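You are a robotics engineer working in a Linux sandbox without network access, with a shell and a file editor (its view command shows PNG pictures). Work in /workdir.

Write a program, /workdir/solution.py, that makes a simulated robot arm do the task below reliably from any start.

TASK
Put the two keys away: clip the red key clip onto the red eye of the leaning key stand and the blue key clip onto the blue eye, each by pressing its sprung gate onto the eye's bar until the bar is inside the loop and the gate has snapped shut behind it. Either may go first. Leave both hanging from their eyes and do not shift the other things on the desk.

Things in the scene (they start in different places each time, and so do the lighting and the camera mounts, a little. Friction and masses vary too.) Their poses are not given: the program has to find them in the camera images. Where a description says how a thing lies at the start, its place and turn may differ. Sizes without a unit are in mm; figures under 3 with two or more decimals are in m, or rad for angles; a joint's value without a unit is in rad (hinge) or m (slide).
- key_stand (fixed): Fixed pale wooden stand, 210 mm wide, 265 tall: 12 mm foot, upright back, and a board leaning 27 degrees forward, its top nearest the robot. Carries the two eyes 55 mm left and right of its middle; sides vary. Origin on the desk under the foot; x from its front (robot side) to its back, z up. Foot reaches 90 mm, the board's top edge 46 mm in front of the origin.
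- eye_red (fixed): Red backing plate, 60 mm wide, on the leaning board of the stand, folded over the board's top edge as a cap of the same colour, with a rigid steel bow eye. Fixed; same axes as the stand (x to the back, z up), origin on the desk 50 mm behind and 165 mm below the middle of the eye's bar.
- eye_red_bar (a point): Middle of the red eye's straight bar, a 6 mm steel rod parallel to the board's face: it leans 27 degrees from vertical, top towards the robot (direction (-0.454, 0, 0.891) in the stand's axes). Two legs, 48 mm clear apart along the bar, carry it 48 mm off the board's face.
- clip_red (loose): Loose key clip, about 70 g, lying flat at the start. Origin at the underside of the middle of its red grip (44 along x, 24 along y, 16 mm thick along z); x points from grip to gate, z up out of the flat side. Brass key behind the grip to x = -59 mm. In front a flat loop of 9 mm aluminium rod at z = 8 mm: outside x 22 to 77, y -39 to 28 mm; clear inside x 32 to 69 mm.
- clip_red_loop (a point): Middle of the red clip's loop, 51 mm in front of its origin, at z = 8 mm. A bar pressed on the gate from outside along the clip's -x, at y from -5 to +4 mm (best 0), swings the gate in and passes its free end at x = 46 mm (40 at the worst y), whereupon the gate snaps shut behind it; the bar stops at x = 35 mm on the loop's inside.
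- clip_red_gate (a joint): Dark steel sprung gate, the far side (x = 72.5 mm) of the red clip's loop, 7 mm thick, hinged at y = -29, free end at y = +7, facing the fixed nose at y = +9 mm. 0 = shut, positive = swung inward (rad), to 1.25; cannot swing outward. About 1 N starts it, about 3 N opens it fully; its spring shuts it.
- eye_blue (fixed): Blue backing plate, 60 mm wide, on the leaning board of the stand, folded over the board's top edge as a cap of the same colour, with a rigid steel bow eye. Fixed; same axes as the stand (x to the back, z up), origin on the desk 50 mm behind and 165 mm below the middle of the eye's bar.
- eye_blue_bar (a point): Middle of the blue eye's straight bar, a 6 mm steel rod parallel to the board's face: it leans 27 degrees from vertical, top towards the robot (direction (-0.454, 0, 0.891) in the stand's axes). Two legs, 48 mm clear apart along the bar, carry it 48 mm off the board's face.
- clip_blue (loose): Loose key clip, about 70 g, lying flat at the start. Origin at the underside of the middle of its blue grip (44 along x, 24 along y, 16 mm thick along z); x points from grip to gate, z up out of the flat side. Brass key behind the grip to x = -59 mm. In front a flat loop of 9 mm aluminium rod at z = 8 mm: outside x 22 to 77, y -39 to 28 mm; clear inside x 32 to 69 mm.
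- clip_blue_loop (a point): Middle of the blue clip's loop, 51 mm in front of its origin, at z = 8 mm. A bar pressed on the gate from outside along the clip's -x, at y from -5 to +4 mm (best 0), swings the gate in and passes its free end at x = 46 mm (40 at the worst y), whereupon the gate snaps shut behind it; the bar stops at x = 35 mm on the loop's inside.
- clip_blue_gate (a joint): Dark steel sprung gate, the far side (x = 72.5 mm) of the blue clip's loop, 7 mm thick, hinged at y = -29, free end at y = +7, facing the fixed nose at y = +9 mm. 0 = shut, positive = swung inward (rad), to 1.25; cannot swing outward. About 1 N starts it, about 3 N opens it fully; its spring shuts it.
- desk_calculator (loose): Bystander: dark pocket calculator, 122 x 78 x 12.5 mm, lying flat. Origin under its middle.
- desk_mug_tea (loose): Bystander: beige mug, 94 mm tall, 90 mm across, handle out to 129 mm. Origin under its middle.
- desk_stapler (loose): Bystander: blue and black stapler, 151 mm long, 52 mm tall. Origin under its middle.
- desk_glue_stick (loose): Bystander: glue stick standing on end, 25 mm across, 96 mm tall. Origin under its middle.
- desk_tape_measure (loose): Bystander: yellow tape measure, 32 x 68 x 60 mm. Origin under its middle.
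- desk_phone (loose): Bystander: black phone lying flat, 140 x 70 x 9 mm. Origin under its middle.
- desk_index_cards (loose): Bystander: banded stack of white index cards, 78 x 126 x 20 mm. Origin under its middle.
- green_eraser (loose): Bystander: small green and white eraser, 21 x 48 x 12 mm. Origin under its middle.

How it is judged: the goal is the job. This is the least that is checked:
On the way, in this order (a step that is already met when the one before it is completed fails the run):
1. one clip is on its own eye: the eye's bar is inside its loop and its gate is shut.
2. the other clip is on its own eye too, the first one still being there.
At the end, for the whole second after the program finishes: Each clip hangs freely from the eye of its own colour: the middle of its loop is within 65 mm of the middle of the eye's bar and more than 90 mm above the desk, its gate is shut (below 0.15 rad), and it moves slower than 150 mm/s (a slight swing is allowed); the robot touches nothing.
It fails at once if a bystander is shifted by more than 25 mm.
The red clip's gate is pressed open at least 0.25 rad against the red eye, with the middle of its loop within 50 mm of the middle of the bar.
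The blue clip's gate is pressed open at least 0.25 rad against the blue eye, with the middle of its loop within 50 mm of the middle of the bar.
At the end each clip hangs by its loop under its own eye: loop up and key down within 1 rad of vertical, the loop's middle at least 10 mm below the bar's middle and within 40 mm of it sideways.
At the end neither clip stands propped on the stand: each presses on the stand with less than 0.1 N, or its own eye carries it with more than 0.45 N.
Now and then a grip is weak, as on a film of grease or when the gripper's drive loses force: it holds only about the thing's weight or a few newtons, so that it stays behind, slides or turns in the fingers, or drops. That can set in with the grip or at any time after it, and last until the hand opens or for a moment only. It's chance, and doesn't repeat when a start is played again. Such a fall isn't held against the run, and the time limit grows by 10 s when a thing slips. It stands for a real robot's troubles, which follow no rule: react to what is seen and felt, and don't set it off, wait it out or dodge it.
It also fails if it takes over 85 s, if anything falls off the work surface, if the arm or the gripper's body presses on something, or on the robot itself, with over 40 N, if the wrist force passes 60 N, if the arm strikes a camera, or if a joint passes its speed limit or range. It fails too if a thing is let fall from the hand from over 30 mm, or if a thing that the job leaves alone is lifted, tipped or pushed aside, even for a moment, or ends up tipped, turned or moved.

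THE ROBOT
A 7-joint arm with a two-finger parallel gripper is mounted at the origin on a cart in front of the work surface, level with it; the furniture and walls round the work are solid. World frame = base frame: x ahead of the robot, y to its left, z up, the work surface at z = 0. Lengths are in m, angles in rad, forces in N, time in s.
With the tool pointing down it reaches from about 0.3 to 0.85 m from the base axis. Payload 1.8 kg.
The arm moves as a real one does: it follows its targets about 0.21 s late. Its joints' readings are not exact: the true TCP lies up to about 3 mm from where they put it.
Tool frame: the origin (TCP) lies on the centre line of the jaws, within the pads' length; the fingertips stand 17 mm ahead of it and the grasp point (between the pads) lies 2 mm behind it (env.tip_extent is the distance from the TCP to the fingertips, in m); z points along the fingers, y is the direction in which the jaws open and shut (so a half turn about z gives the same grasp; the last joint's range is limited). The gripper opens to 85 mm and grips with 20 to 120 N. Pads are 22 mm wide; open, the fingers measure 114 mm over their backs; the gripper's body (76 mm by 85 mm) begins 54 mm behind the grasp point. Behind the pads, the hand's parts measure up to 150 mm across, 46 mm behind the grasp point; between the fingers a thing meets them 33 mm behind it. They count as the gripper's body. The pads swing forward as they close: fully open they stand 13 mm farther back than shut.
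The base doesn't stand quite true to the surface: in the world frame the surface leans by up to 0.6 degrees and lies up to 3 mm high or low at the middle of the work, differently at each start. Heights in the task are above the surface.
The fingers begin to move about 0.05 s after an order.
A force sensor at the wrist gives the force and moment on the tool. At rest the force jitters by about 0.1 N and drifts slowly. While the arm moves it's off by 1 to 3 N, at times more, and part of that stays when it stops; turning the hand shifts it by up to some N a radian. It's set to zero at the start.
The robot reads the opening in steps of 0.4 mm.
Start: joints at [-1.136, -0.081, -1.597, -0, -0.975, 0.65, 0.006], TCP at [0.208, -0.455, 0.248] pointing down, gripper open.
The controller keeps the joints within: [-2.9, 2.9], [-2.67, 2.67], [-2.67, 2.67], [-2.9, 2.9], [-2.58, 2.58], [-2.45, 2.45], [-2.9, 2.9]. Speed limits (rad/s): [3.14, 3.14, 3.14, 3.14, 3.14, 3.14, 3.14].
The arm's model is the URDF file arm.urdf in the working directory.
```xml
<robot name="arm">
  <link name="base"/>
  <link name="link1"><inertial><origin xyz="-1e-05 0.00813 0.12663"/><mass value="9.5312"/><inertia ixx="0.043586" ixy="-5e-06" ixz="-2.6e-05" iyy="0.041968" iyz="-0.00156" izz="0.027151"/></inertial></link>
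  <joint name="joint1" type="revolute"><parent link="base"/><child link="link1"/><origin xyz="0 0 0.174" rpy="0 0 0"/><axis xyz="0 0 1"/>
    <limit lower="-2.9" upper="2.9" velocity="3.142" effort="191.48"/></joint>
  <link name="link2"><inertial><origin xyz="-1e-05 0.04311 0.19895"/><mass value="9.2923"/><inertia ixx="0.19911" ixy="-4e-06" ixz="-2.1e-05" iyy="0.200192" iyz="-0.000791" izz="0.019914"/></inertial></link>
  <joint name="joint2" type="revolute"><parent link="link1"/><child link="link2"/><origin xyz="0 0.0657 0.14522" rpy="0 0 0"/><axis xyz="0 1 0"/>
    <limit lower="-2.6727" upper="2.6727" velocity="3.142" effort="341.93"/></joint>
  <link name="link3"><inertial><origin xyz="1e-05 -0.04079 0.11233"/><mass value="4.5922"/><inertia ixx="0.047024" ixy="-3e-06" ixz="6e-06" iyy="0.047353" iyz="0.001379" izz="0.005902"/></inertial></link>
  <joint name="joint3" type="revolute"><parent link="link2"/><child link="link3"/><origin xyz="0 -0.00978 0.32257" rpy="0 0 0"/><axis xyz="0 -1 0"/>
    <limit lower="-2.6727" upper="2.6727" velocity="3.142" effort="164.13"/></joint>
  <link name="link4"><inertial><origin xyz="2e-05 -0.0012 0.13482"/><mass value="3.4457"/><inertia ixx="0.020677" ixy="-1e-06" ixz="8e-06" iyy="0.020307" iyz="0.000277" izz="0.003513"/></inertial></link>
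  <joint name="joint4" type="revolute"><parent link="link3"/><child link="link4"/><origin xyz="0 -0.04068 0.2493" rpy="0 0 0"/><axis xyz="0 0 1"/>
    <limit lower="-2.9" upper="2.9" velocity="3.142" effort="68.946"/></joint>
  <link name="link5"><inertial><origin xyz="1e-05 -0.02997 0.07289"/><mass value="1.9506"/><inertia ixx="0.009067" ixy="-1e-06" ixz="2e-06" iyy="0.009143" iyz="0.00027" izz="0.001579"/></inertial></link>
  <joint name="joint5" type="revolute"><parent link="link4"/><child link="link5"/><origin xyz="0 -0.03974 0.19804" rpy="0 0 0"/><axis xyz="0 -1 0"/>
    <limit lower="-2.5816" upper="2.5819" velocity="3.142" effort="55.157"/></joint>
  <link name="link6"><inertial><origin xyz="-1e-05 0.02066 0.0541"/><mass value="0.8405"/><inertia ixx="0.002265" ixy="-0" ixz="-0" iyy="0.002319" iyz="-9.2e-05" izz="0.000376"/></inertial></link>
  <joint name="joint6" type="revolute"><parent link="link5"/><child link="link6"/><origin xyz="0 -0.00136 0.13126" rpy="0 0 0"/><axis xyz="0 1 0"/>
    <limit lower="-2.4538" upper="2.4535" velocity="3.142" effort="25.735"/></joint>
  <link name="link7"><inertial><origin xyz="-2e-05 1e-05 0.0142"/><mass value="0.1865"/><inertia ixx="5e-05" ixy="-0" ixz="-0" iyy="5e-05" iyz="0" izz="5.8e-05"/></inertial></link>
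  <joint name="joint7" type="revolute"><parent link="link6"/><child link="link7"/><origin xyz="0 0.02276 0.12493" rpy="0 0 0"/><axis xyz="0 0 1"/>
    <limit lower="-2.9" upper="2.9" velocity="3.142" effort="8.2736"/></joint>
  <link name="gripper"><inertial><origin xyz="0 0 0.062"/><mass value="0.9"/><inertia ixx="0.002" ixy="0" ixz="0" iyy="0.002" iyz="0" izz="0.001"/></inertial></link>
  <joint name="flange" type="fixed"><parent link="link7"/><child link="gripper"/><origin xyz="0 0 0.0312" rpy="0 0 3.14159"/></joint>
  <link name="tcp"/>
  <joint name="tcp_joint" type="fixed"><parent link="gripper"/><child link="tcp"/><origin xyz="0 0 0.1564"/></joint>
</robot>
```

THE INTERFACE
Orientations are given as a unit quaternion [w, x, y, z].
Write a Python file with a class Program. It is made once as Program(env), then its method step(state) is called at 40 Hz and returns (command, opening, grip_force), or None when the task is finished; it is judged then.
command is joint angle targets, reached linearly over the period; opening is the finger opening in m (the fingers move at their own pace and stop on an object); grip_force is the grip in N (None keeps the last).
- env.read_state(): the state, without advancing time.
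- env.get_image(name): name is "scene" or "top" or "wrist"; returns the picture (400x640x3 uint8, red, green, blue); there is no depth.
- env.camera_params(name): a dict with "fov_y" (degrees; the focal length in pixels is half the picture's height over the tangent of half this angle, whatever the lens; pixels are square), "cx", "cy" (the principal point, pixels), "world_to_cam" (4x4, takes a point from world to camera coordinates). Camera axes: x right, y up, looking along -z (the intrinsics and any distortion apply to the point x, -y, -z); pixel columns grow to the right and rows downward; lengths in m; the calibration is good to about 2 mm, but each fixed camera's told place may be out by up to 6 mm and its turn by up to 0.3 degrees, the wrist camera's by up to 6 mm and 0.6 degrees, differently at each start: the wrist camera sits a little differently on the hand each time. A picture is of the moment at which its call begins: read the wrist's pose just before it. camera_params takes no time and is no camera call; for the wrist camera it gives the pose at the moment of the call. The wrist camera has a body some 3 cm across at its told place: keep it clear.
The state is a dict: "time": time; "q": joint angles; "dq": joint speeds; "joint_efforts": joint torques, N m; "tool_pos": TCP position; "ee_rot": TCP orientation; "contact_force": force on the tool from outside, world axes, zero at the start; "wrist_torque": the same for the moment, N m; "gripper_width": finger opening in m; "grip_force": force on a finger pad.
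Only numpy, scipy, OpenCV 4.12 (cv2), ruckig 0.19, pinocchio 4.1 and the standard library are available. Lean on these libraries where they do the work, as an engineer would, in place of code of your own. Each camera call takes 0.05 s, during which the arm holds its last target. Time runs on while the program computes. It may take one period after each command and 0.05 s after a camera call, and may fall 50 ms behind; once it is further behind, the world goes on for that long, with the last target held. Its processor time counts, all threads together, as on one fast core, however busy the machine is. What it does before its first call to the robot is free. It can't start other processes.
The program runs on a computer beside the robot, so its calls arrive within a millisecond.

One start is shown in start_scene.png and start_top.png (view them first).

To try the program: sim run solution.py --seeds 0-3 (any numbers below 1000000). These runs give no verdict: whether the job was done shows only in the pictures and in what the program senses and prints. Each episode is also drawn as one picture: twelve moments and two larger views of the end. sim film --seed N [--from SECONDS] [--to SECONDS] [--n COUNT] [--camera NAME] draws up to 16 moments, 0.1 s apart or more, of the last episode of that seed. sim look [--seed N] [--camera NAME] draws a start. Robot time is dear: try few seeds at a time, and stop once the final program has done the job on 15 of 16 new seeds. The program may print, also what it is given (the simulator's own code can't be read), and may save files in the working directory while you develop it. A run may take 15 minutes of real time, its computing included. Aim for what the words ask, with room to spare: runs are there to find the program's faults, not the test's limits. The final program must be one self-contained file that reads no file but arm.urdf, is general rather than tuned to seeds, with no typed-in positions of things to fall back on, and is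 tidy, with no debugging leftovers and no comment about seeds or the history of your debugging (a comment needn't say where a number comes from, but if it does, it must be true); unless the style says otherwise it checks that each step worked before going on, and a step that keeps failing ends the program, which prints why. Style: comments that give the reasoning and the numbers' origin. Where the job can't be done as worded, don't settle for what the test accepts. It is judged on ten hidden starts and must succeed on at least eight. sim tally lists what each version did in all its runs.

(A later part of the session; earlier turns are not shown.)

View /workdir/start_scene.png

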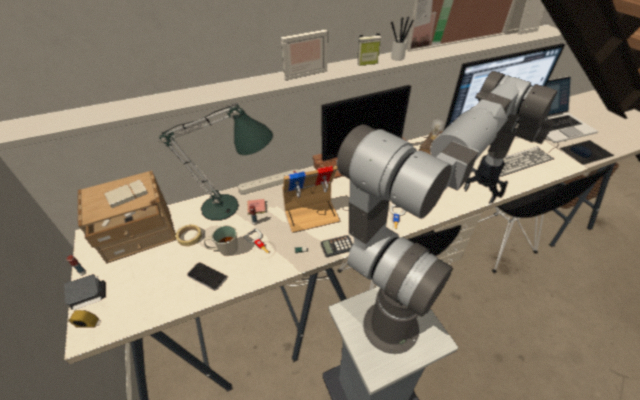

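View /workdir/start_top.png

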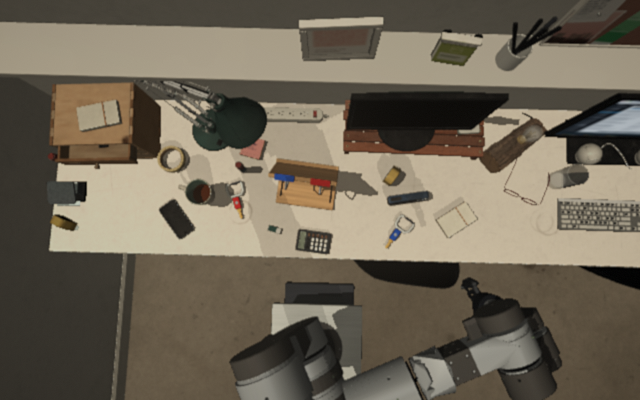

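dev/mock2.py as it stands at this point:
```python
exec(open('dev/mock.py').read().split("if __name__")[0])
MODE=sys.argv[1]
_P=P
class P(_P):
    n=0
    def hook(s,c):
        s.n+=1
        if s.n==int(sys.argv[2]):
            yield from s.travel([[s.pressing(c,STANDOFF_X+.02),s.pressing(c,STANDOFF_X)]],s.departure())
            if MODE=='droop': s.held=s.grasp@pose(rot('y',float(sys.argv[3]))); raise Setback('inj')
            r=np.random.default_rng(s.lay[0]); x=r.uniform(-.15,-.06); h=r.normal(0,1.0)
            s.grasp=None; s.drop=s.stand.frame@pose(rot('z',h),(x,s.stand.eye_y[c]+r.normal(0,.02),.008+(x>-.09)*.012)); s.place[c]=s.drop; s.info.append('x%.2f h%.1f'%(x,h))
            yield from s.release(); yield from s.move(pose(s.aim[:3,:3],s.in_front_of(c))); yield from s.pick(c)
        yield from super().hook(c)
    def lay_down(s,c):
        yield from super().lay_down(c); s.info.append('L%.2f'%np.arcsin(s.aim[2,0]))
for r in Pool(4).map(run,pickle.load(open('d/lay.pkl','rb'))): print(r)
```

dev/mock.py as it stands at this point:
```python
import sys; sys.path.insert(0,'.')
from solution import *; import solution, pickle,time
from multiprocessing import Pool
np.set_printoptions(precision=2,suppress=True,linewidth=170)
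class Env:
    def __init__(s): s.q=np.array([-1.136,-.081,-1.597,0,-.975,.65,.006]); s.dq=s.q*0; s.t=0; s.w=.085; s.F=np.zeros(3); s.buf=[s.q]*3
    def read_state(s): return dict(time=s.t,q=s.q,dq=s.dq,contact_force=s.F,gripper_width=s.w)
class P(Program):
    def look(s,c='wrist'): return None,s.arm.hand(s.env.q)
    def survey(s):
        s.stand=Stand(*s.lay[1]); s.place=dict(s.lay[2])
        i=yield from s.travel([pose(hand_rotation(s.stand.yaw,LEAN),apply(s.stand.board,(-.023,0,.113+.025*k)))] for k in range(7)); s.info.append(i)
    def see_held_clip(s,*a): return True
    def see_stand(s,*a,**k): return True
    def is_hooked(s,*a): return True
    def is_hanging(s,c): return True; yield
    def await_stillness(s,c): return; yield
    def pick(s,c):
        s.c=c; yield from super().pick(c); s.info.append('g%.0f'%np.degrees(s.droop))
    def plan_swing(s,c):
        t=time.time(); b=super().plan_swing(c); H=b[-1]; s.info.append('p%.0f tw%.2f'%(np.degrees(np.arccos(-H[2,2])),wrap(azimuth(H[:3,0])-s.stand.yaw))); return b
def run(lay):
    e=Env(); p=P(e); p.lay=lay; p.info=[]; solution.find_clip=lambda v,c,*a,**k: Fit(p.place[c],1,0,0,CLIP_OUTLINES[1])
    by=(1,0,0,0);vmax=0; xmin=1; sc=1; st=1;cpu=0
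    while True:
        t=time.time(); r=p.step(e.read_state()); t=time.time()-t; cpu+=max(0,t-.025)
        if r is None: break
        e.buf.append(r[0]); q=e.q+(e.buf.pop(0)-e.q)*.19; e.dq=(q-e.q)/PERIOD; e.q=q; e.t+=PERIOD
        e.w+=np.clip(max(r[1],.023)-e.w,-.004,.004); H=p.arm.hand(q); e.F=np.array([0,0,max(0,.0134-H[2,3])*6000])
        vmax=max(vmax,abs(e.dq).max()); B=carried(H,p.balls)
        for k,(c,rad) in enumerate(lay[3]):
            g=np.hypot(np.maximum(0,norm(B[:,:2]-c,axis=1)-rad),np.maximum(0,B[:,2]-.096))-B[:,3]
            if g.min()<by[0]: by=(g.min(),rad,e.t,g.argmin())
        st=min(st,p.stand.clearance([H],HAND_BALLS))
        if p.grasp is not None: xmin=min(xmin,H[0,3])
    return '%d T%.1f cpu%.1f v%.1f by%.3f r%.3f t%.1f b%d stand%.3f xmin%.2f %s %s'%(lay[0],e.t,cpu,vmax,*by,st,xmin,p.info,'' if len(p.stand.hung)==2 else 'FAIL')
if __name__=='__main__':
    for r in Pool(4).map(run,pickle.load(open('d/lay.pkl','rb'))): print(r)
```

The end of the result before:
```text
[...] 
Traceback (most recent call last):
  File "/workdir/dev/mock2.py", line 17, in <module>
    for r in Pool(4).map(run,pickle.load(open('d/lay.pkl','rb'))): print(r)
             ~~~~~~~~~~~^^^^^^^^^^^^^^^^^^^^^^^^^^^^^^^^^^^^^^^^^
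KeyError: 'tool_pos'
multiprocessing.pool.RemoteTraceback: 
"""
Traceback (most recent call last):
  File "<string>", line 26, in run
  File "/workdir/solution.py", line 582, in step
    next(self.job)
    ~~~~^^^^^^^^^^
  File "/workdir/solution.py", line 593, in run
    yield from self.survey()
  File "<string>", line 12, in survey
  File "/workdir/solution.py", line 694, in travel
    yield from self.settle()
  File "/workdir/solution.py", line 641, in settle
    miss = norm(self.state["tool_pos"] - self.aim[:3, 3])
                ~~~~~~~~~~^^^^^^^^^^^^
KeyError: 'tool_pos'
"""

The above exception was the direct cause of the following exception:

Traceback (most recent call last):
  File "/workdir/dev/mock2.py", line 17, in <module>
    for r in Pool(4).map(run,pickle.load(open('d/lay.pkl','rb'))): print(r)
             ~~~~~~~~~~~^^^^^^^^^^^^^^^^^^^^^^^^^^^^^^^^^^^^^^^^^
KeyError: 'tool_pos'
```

```bash
cd /workdir; sed -i 's/gripper_width=s.w)/gripper_width=s.w,grip_force=60,tool_pos=ARM.hand(s.q)[:3,3])/; s/^class Env:/ARM=Arm()\nclass Env:/; s/max(0,.0134-H\[2,3\])/max(0,.0144-H[2,3])/' dev/mock.py; export OMP_NUM_THREADS=1; python3 dev/mock2.py droop 2 0.8 > d/o1; grep -c FAIL d/o1; grep -o "L0...\|L-0..." d/o1 | sort | uniq -c; grep clip: d/o1 | sed 's/.*clip: //' | sort | uniq -c; grep FAIL d/o1|cut -c1-170; python3 dev/mock2.py drop 2 > d/o2; grep -c FAIL d/o2;  grep clip: d/o2 | sed 's/.*clip: //' | sort | uniq -c; grep '^[0-9]* T' d/o2 | cut -d' ' -f1-3,9,13- | cut -c1-170
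```

```text
0
      1 L0.55
     69 L0.80
     70 inj
2
     22 it does not sit right in the fingers for pressing
     12 no clear way for the arm
      5 the arm cannot make the next move
10 T51.8 cpu0.3 stand0.013 'p70 tw-0.33', 'g0', 'x-0.06 h-0.7', 'L0.75', 'g0', 'p65 tw-0.15'] 
11 T39.1 cpu0.0 stand0.015 'p65 tw-0.51', 'g0', 'x-0.14 h1.4', 'g0', 'p65 tw0.48'] 
12 T40.6 cpu0.0 stand0.017 'p65 tw-0.46', 'g0', 'x-0.13 h1.0', 'g0', 'p65 tw-0.26'] 
13 T32.0 cpu6.5 stand0.009 'p65 tw-0.58', 'g0', 'x-0.07 h-3.1'] FAIL
14 T30.4 cpu0.0 stand0.021 'p65 tw0.19', 'g0', 'x-0.08 h-1.0'] 
15 T48.2 cpu0.1 stand0.002 'p65 tw-0.34', 'g0', 'x-0.09 h0.8', 'L0.50', 'g0', 'p65 tw-0.14'] 
16 T40.0 cpu0.0 stand0.003 'p65 tw-0.53', 'g0', 'x-0.10 h0.6', 'g11', 'p70 tw0.45'] 
17 T51.3 cpu0.0 stand0.006 'p65 tw-0.56', 'g0', 'x-0.07 h0.3', 'L0.75', 'g0', 'p65 tw-0.38'] 
18 T38.4 cpu0.0 stand0.012 'p65 tw-0.19', 'g0', 'x-0.11 h-1.1', 'g6', 'p70 tw0.00'] 
19 T40.2 cpu0.1 stand0.010 'p65 tw-0.27', 'g0', 'x-0.11 h1.0', 'g6', 'p70 tw-0.09'] 
20 T41.1 cpu0.0 stand0.008 'p65 tw-0.59', 'g0', 'x-0.12 h1.2', 'g0', 'p65 tw-0.38'] 
21 T28.3 cpu0.0 stand0.030 'p65 tw0.00', 'g0', 'x-0.08 h1.5'] 
22 T39.9 cpu0.0 stand0.008 'p65 tw0.51', 'g0', 'x-0.12 h-1.2', 'g0', 'p65 tw-0.47'] 
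23 T46.6 cpu0.0 stand0.007 'p65 tw0.00', 'g0', 'x-0.09 h0.2', 'L0.50', 'g0', 'p65 tw0.00'] 
24 T40.0 cpu0.0 stand0.015 'p65 tw-0.41', 'g0', 'x-0.12 h0.3', 'g17', 'p70 tw-0.20'] 
25 T38.9 cpu0.1 stand0.011 'p65 tw-0.50', 'g0', 'x-0.14 h-0.0', 'g11', 'p70 tw-0.29'] 
26 T52.0 cpu0.3 stand0.004 'p65 tw-0.54', 'g0', 'x-0.11 h-3.0', 'L0.30', 'g0', 'p65 tw0.43'] 
27 T40.9 cpu0.1 stand0.010 'p65 tw-0.52', 'g0', 'x-0.09 h0.8', 'g17', 'p70 tw-0.35'] 
28 T46.4 cpu0.2 stand0.020 'p65 tw0.00', 'g0', 'x-0.07 h0.1', 'L0.75', 'g0', 'p65 tw0.00'] 
29 T40.0 cpu0.1 stand0.012 'p65 tw-0.27', 'g0', 'x-0.15 h0.0', 'g11', 'p70 tw-0.06'] 
30 T39.6 cpu0.0 stand0.006 'p65 tw-0.53', 'g0', 'x-0.13 h0.7', 'g0', 'p65 tw-0.34'] 
31 T51.6 cpu0.1 stand0.016 'p65 tw0.60', 'g0', 'x-0.07 h0.3', 'L0.75', 'g0', 'p65 tw-0.42'] 
32 T41.1 cpu0.0 stand0.011 'p65 tw-0.56', 'g0', 'x-0.14 h0.8', 'g0', 'p65 tw-0.34'] 
33 T40.1 cpu0.0 stand0.005 'p65 tw0.52', 'g0', 'x-0.11 h-0.6', 'g17', 'p70 tw-0.46'] 
34 T39.8 cpu0.0 stand0.021 'p65 tw-0.42', 'g0', 'x-0.15 h-1.3', 'g-0', 'p65 tw-0.22'] 
35 T37.8 cpu0.1 stand0.007 'p65 tw0.25', 'g0', 'x-0.12 h0.8', 'g6', 'p70 tw0.06'] 
36 T39.6 cpu0.1 stand0.012 'p65 tw-0.56', 'g0', 'x-0.13 h-0.3', 'g11', 'p70 tw0.41'] 
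37 T40.7 cpu0.0 stand-0.000 'p65 tw-0.57', 'g0', 'x-0.09 h-0.5', 'g11', 'p70 tw-0.36'] 
38 T48.7 cpu0.1 stand0.013 'p65 tw-0.50', 'g0', 'x-0.11 h0.1', 'L0.50', 'g0', 'p65 tw0.49'] 
39 T50.3 cpu0.0 stand0.012 'p65 tw0.57', 'g0', 'x-0.10 h0.3', 'L0.50', 'g0', 'p65 tw-0.43'] 
40 T28.1 cpu0.0 stand0.013 'p65 tw-0.12', 'g0', 'x-0.08 h-1.1'] 
41 T51.9 cpu0.0 stand0.014 'p65 tw-0.39', 'g0', 'x-0.06 h0.3', 'L0.75', 'g0', 'p65 tw-0.20'] 
42 T51.3 cpu0.0 stand0.004 'p65 tw-0.46', 'g0', 'x-0.08 h-1.0', 'L0.50', 'g0', 'p65 tw-0.23'] 
43 T48.1 cpu0.0 stand0.006 'p65 tw0.49', 'g0', 'x-0.09 h0.7', 'L0.50', 'g0', 'p65 tw0.31'] 
44 T39.3 cpu0.0 stand0.006 'p65 tw0.47', 'g0', 'x-0.14 h0.1', 'g11', 'p70 tw0.25'] 
45 T53.3 cpu0.1 stand0.009 'p65 tw-0.58', 'g0', 'x-0.10 h-0.6', 'L0.50', 'g0', 'p65 tw-0.37'] 
46 T29.6 cpu0.3 stand0.017 'p65 tw-0.57', 'g0', 'x-0.07 h1.2'] 
47 T38.1 cpu0.2 stand0.006 'p70 tw-0.25', 'g6', 'x-0.08 h0.1', 'g17', 'p70 tw-0.08'] 
48 T39.6 cpu0.1 stand0.009 'p65 tw-0.36', 'g0', 'x-0.12 h1.3', 'g6', 'p70 tw-0.15'] 
49 T38.5 cpu0.1 stand0.006 'p65 tw0.47', 'g0', 'x-0.12 h1.4', 'g-0', 'p65 tw0.26'] 
50 T29.6 cpu0.0 stand0.006 'p65 tw0.29', 'g0', 'x-0.08 h-0.5'] 
51 T48.3 cpu0.5 stand0.022 'p65 tw-0.24', 'g0', 'x-0.07 h-0.6'] FAIL
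52 T49.7 cpu0.1 stand0.017 'p65 tw0.56', 'g0', 'x-0.09 h0.2', 'L0.50', 'g0', 'p65 tw-0.42'] 
53 T39.2 cpu0.2 stand0.011 'p65 tw-0.56', 'g6', 'x-0.15 h-0.8', 'g0', 'p65 tw-0.35'] 
54 T39.4 cpu0.1 stand0.009 'p65 tw-0.39', 'g0', 'x-0.13 h-0.2', 'g11', 'p70 tw-0.17'] 
55 T53.8 cpu0.6 stand0.022 'p70 tw-0.46', 'g0', 'x-0.08 h-3.0', 'L0.55', 'g0', 'p65 tw-0.27'] 
56 T39.7 cpu0.0 stand-0.004 'p65 tw0.59', 'g0', 'x-0.08 h0.3', 'g11', 'p70 tw0.40'] 
57 T40.1 cpu0.1 stand-0.005 'p65 tw-0.56', 'g0', 'x-0.09 h0.5', 'g11', 'p70 tw0.42'] 
58 T37.5 cpu0.1 stand0.010 'p65 tw0.00', 'g0', 'x-0.12 h0.1', 'g0', 'p65 tw0.00'] 
59 T28.6 cpu0.3 stand0.023 'p65 tw-0.35', 'g0', 'x-0.10 h1.6'] 
60 T41.0 cpu0.1 stand0.014 'p70 tw-0.59', 'g0', 'x-0.12 h-0.4', 'g17', 'p70 tw0.40'] 
61 T39.0 cpu0.1 stand0.009 'p65 tw0.43', 'g0', 'x-0.12 h0.4', 'g17', 'p70 tw0.24'] 
62 T40.0 cpu0.0 stand0.008 'p65 tw-0.45', 'g0', 'x-0.10 h-1.5', 'g17', 'p70 tw-0.26'] 
63 T53.0 cpu0.1 stand0.010 'p65 tw-0.54', 'g0', 'x-0.10 h2.3', 'L0.30', 'g0', 'p65 tw-0.32'] 
64 T49.7 cpu0.2 stand0.015 'p65 tw0.56', 'g0', 'x-0.07 h-0.2', 'L0.75', 'g-0', 'p65 tw-0.43'] 
65 T38.7 cpu0.1 stand0.009 'p65 tw-0.57', 'g0', 'x-0.15 h0.2', 'g0', 'p65 tw-0.36'] 
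66 T52.4 cpu0.1 stand0.016 'p65 tw-0.51', 'g0', 'x-0.07 h-0.5', 'L0.75', 'g0', 'p65 tw0.49'] 
67 T39.2 cpu0.0 stand0.004 'p65 tw0.54', 'g0', 'x-0.11 h0.0', 'g17', 'p70 tw-0.45'] 
68 T40.2 cpu0.0 stand0.013 'p65 tw0.47', 'g0', 'x-0.11 h0.9', 'g11', 'p70 tw0.26'] 
69 T38.5 cpu0.0 stand-0.001 'p65 tw0.46', 'g0', 'x-0.10 h0.3', 'g17', 'p70 tw0.26'] 
70 T42.2 cpu0.2 stand0.006 'p70 tw0.57', 'g0', 'x-0.12 h-1.0', 'g0', 'p65 tw0.36'] 
71 T39.9 cpu0.2 stand0.004 'p65 tw-0.56', 'g11', 'x-0.13 h0.5', 'g0', 'p65 tw-0.37'] 
72 T50.6 cpu0.0 stand0.021 'p65 tw-0.19', 'g0', 'x-0.07 h-0.0', 'L0.75', 'g0', 'p65 tw-0.03'] 
73 T49.3 cpu0.1 stand0.020 'p65 tw0.14', 'g0', 'x-0.11 h0.8', 'L0.50', 'g0', 'p65 tw0.00'] 
74 T47.7 cpu0.0 stand0.018 'p65 tw-0.37', 'g0', 'x-0.07 h0.2', 'L0.75', 'g0', 'p65 tw-0.18'] 
75 T38.1 cpu0.1 stand0.007 'p65 tw0.37', 'g0', 'x-0.13 h0.4', 'g-0', 'p65 tw0.16'] 
76 T28.2 cpu0.4 stand0.017 'p65 tw-0.50', 'g6', 'x-0.08 h1.8'] 
77 T40.7 cpu0.1 stand0.004 'p65 tw-0.56', 'g0', 'x-0.08 h-0.6', 'g11', 'p70 tw-0.34'] 
78 T37.9 cpu0.0 stand0.006 'p65 tw0.30', 'g0', 'x-0.11 h0.4', 'g17', 'p70 tw0.10'] 
79 T29.2 cpu0.1 stand0.023 'p65 tw-0.12', 'g0', 'x-0.07 h-0.7']
```

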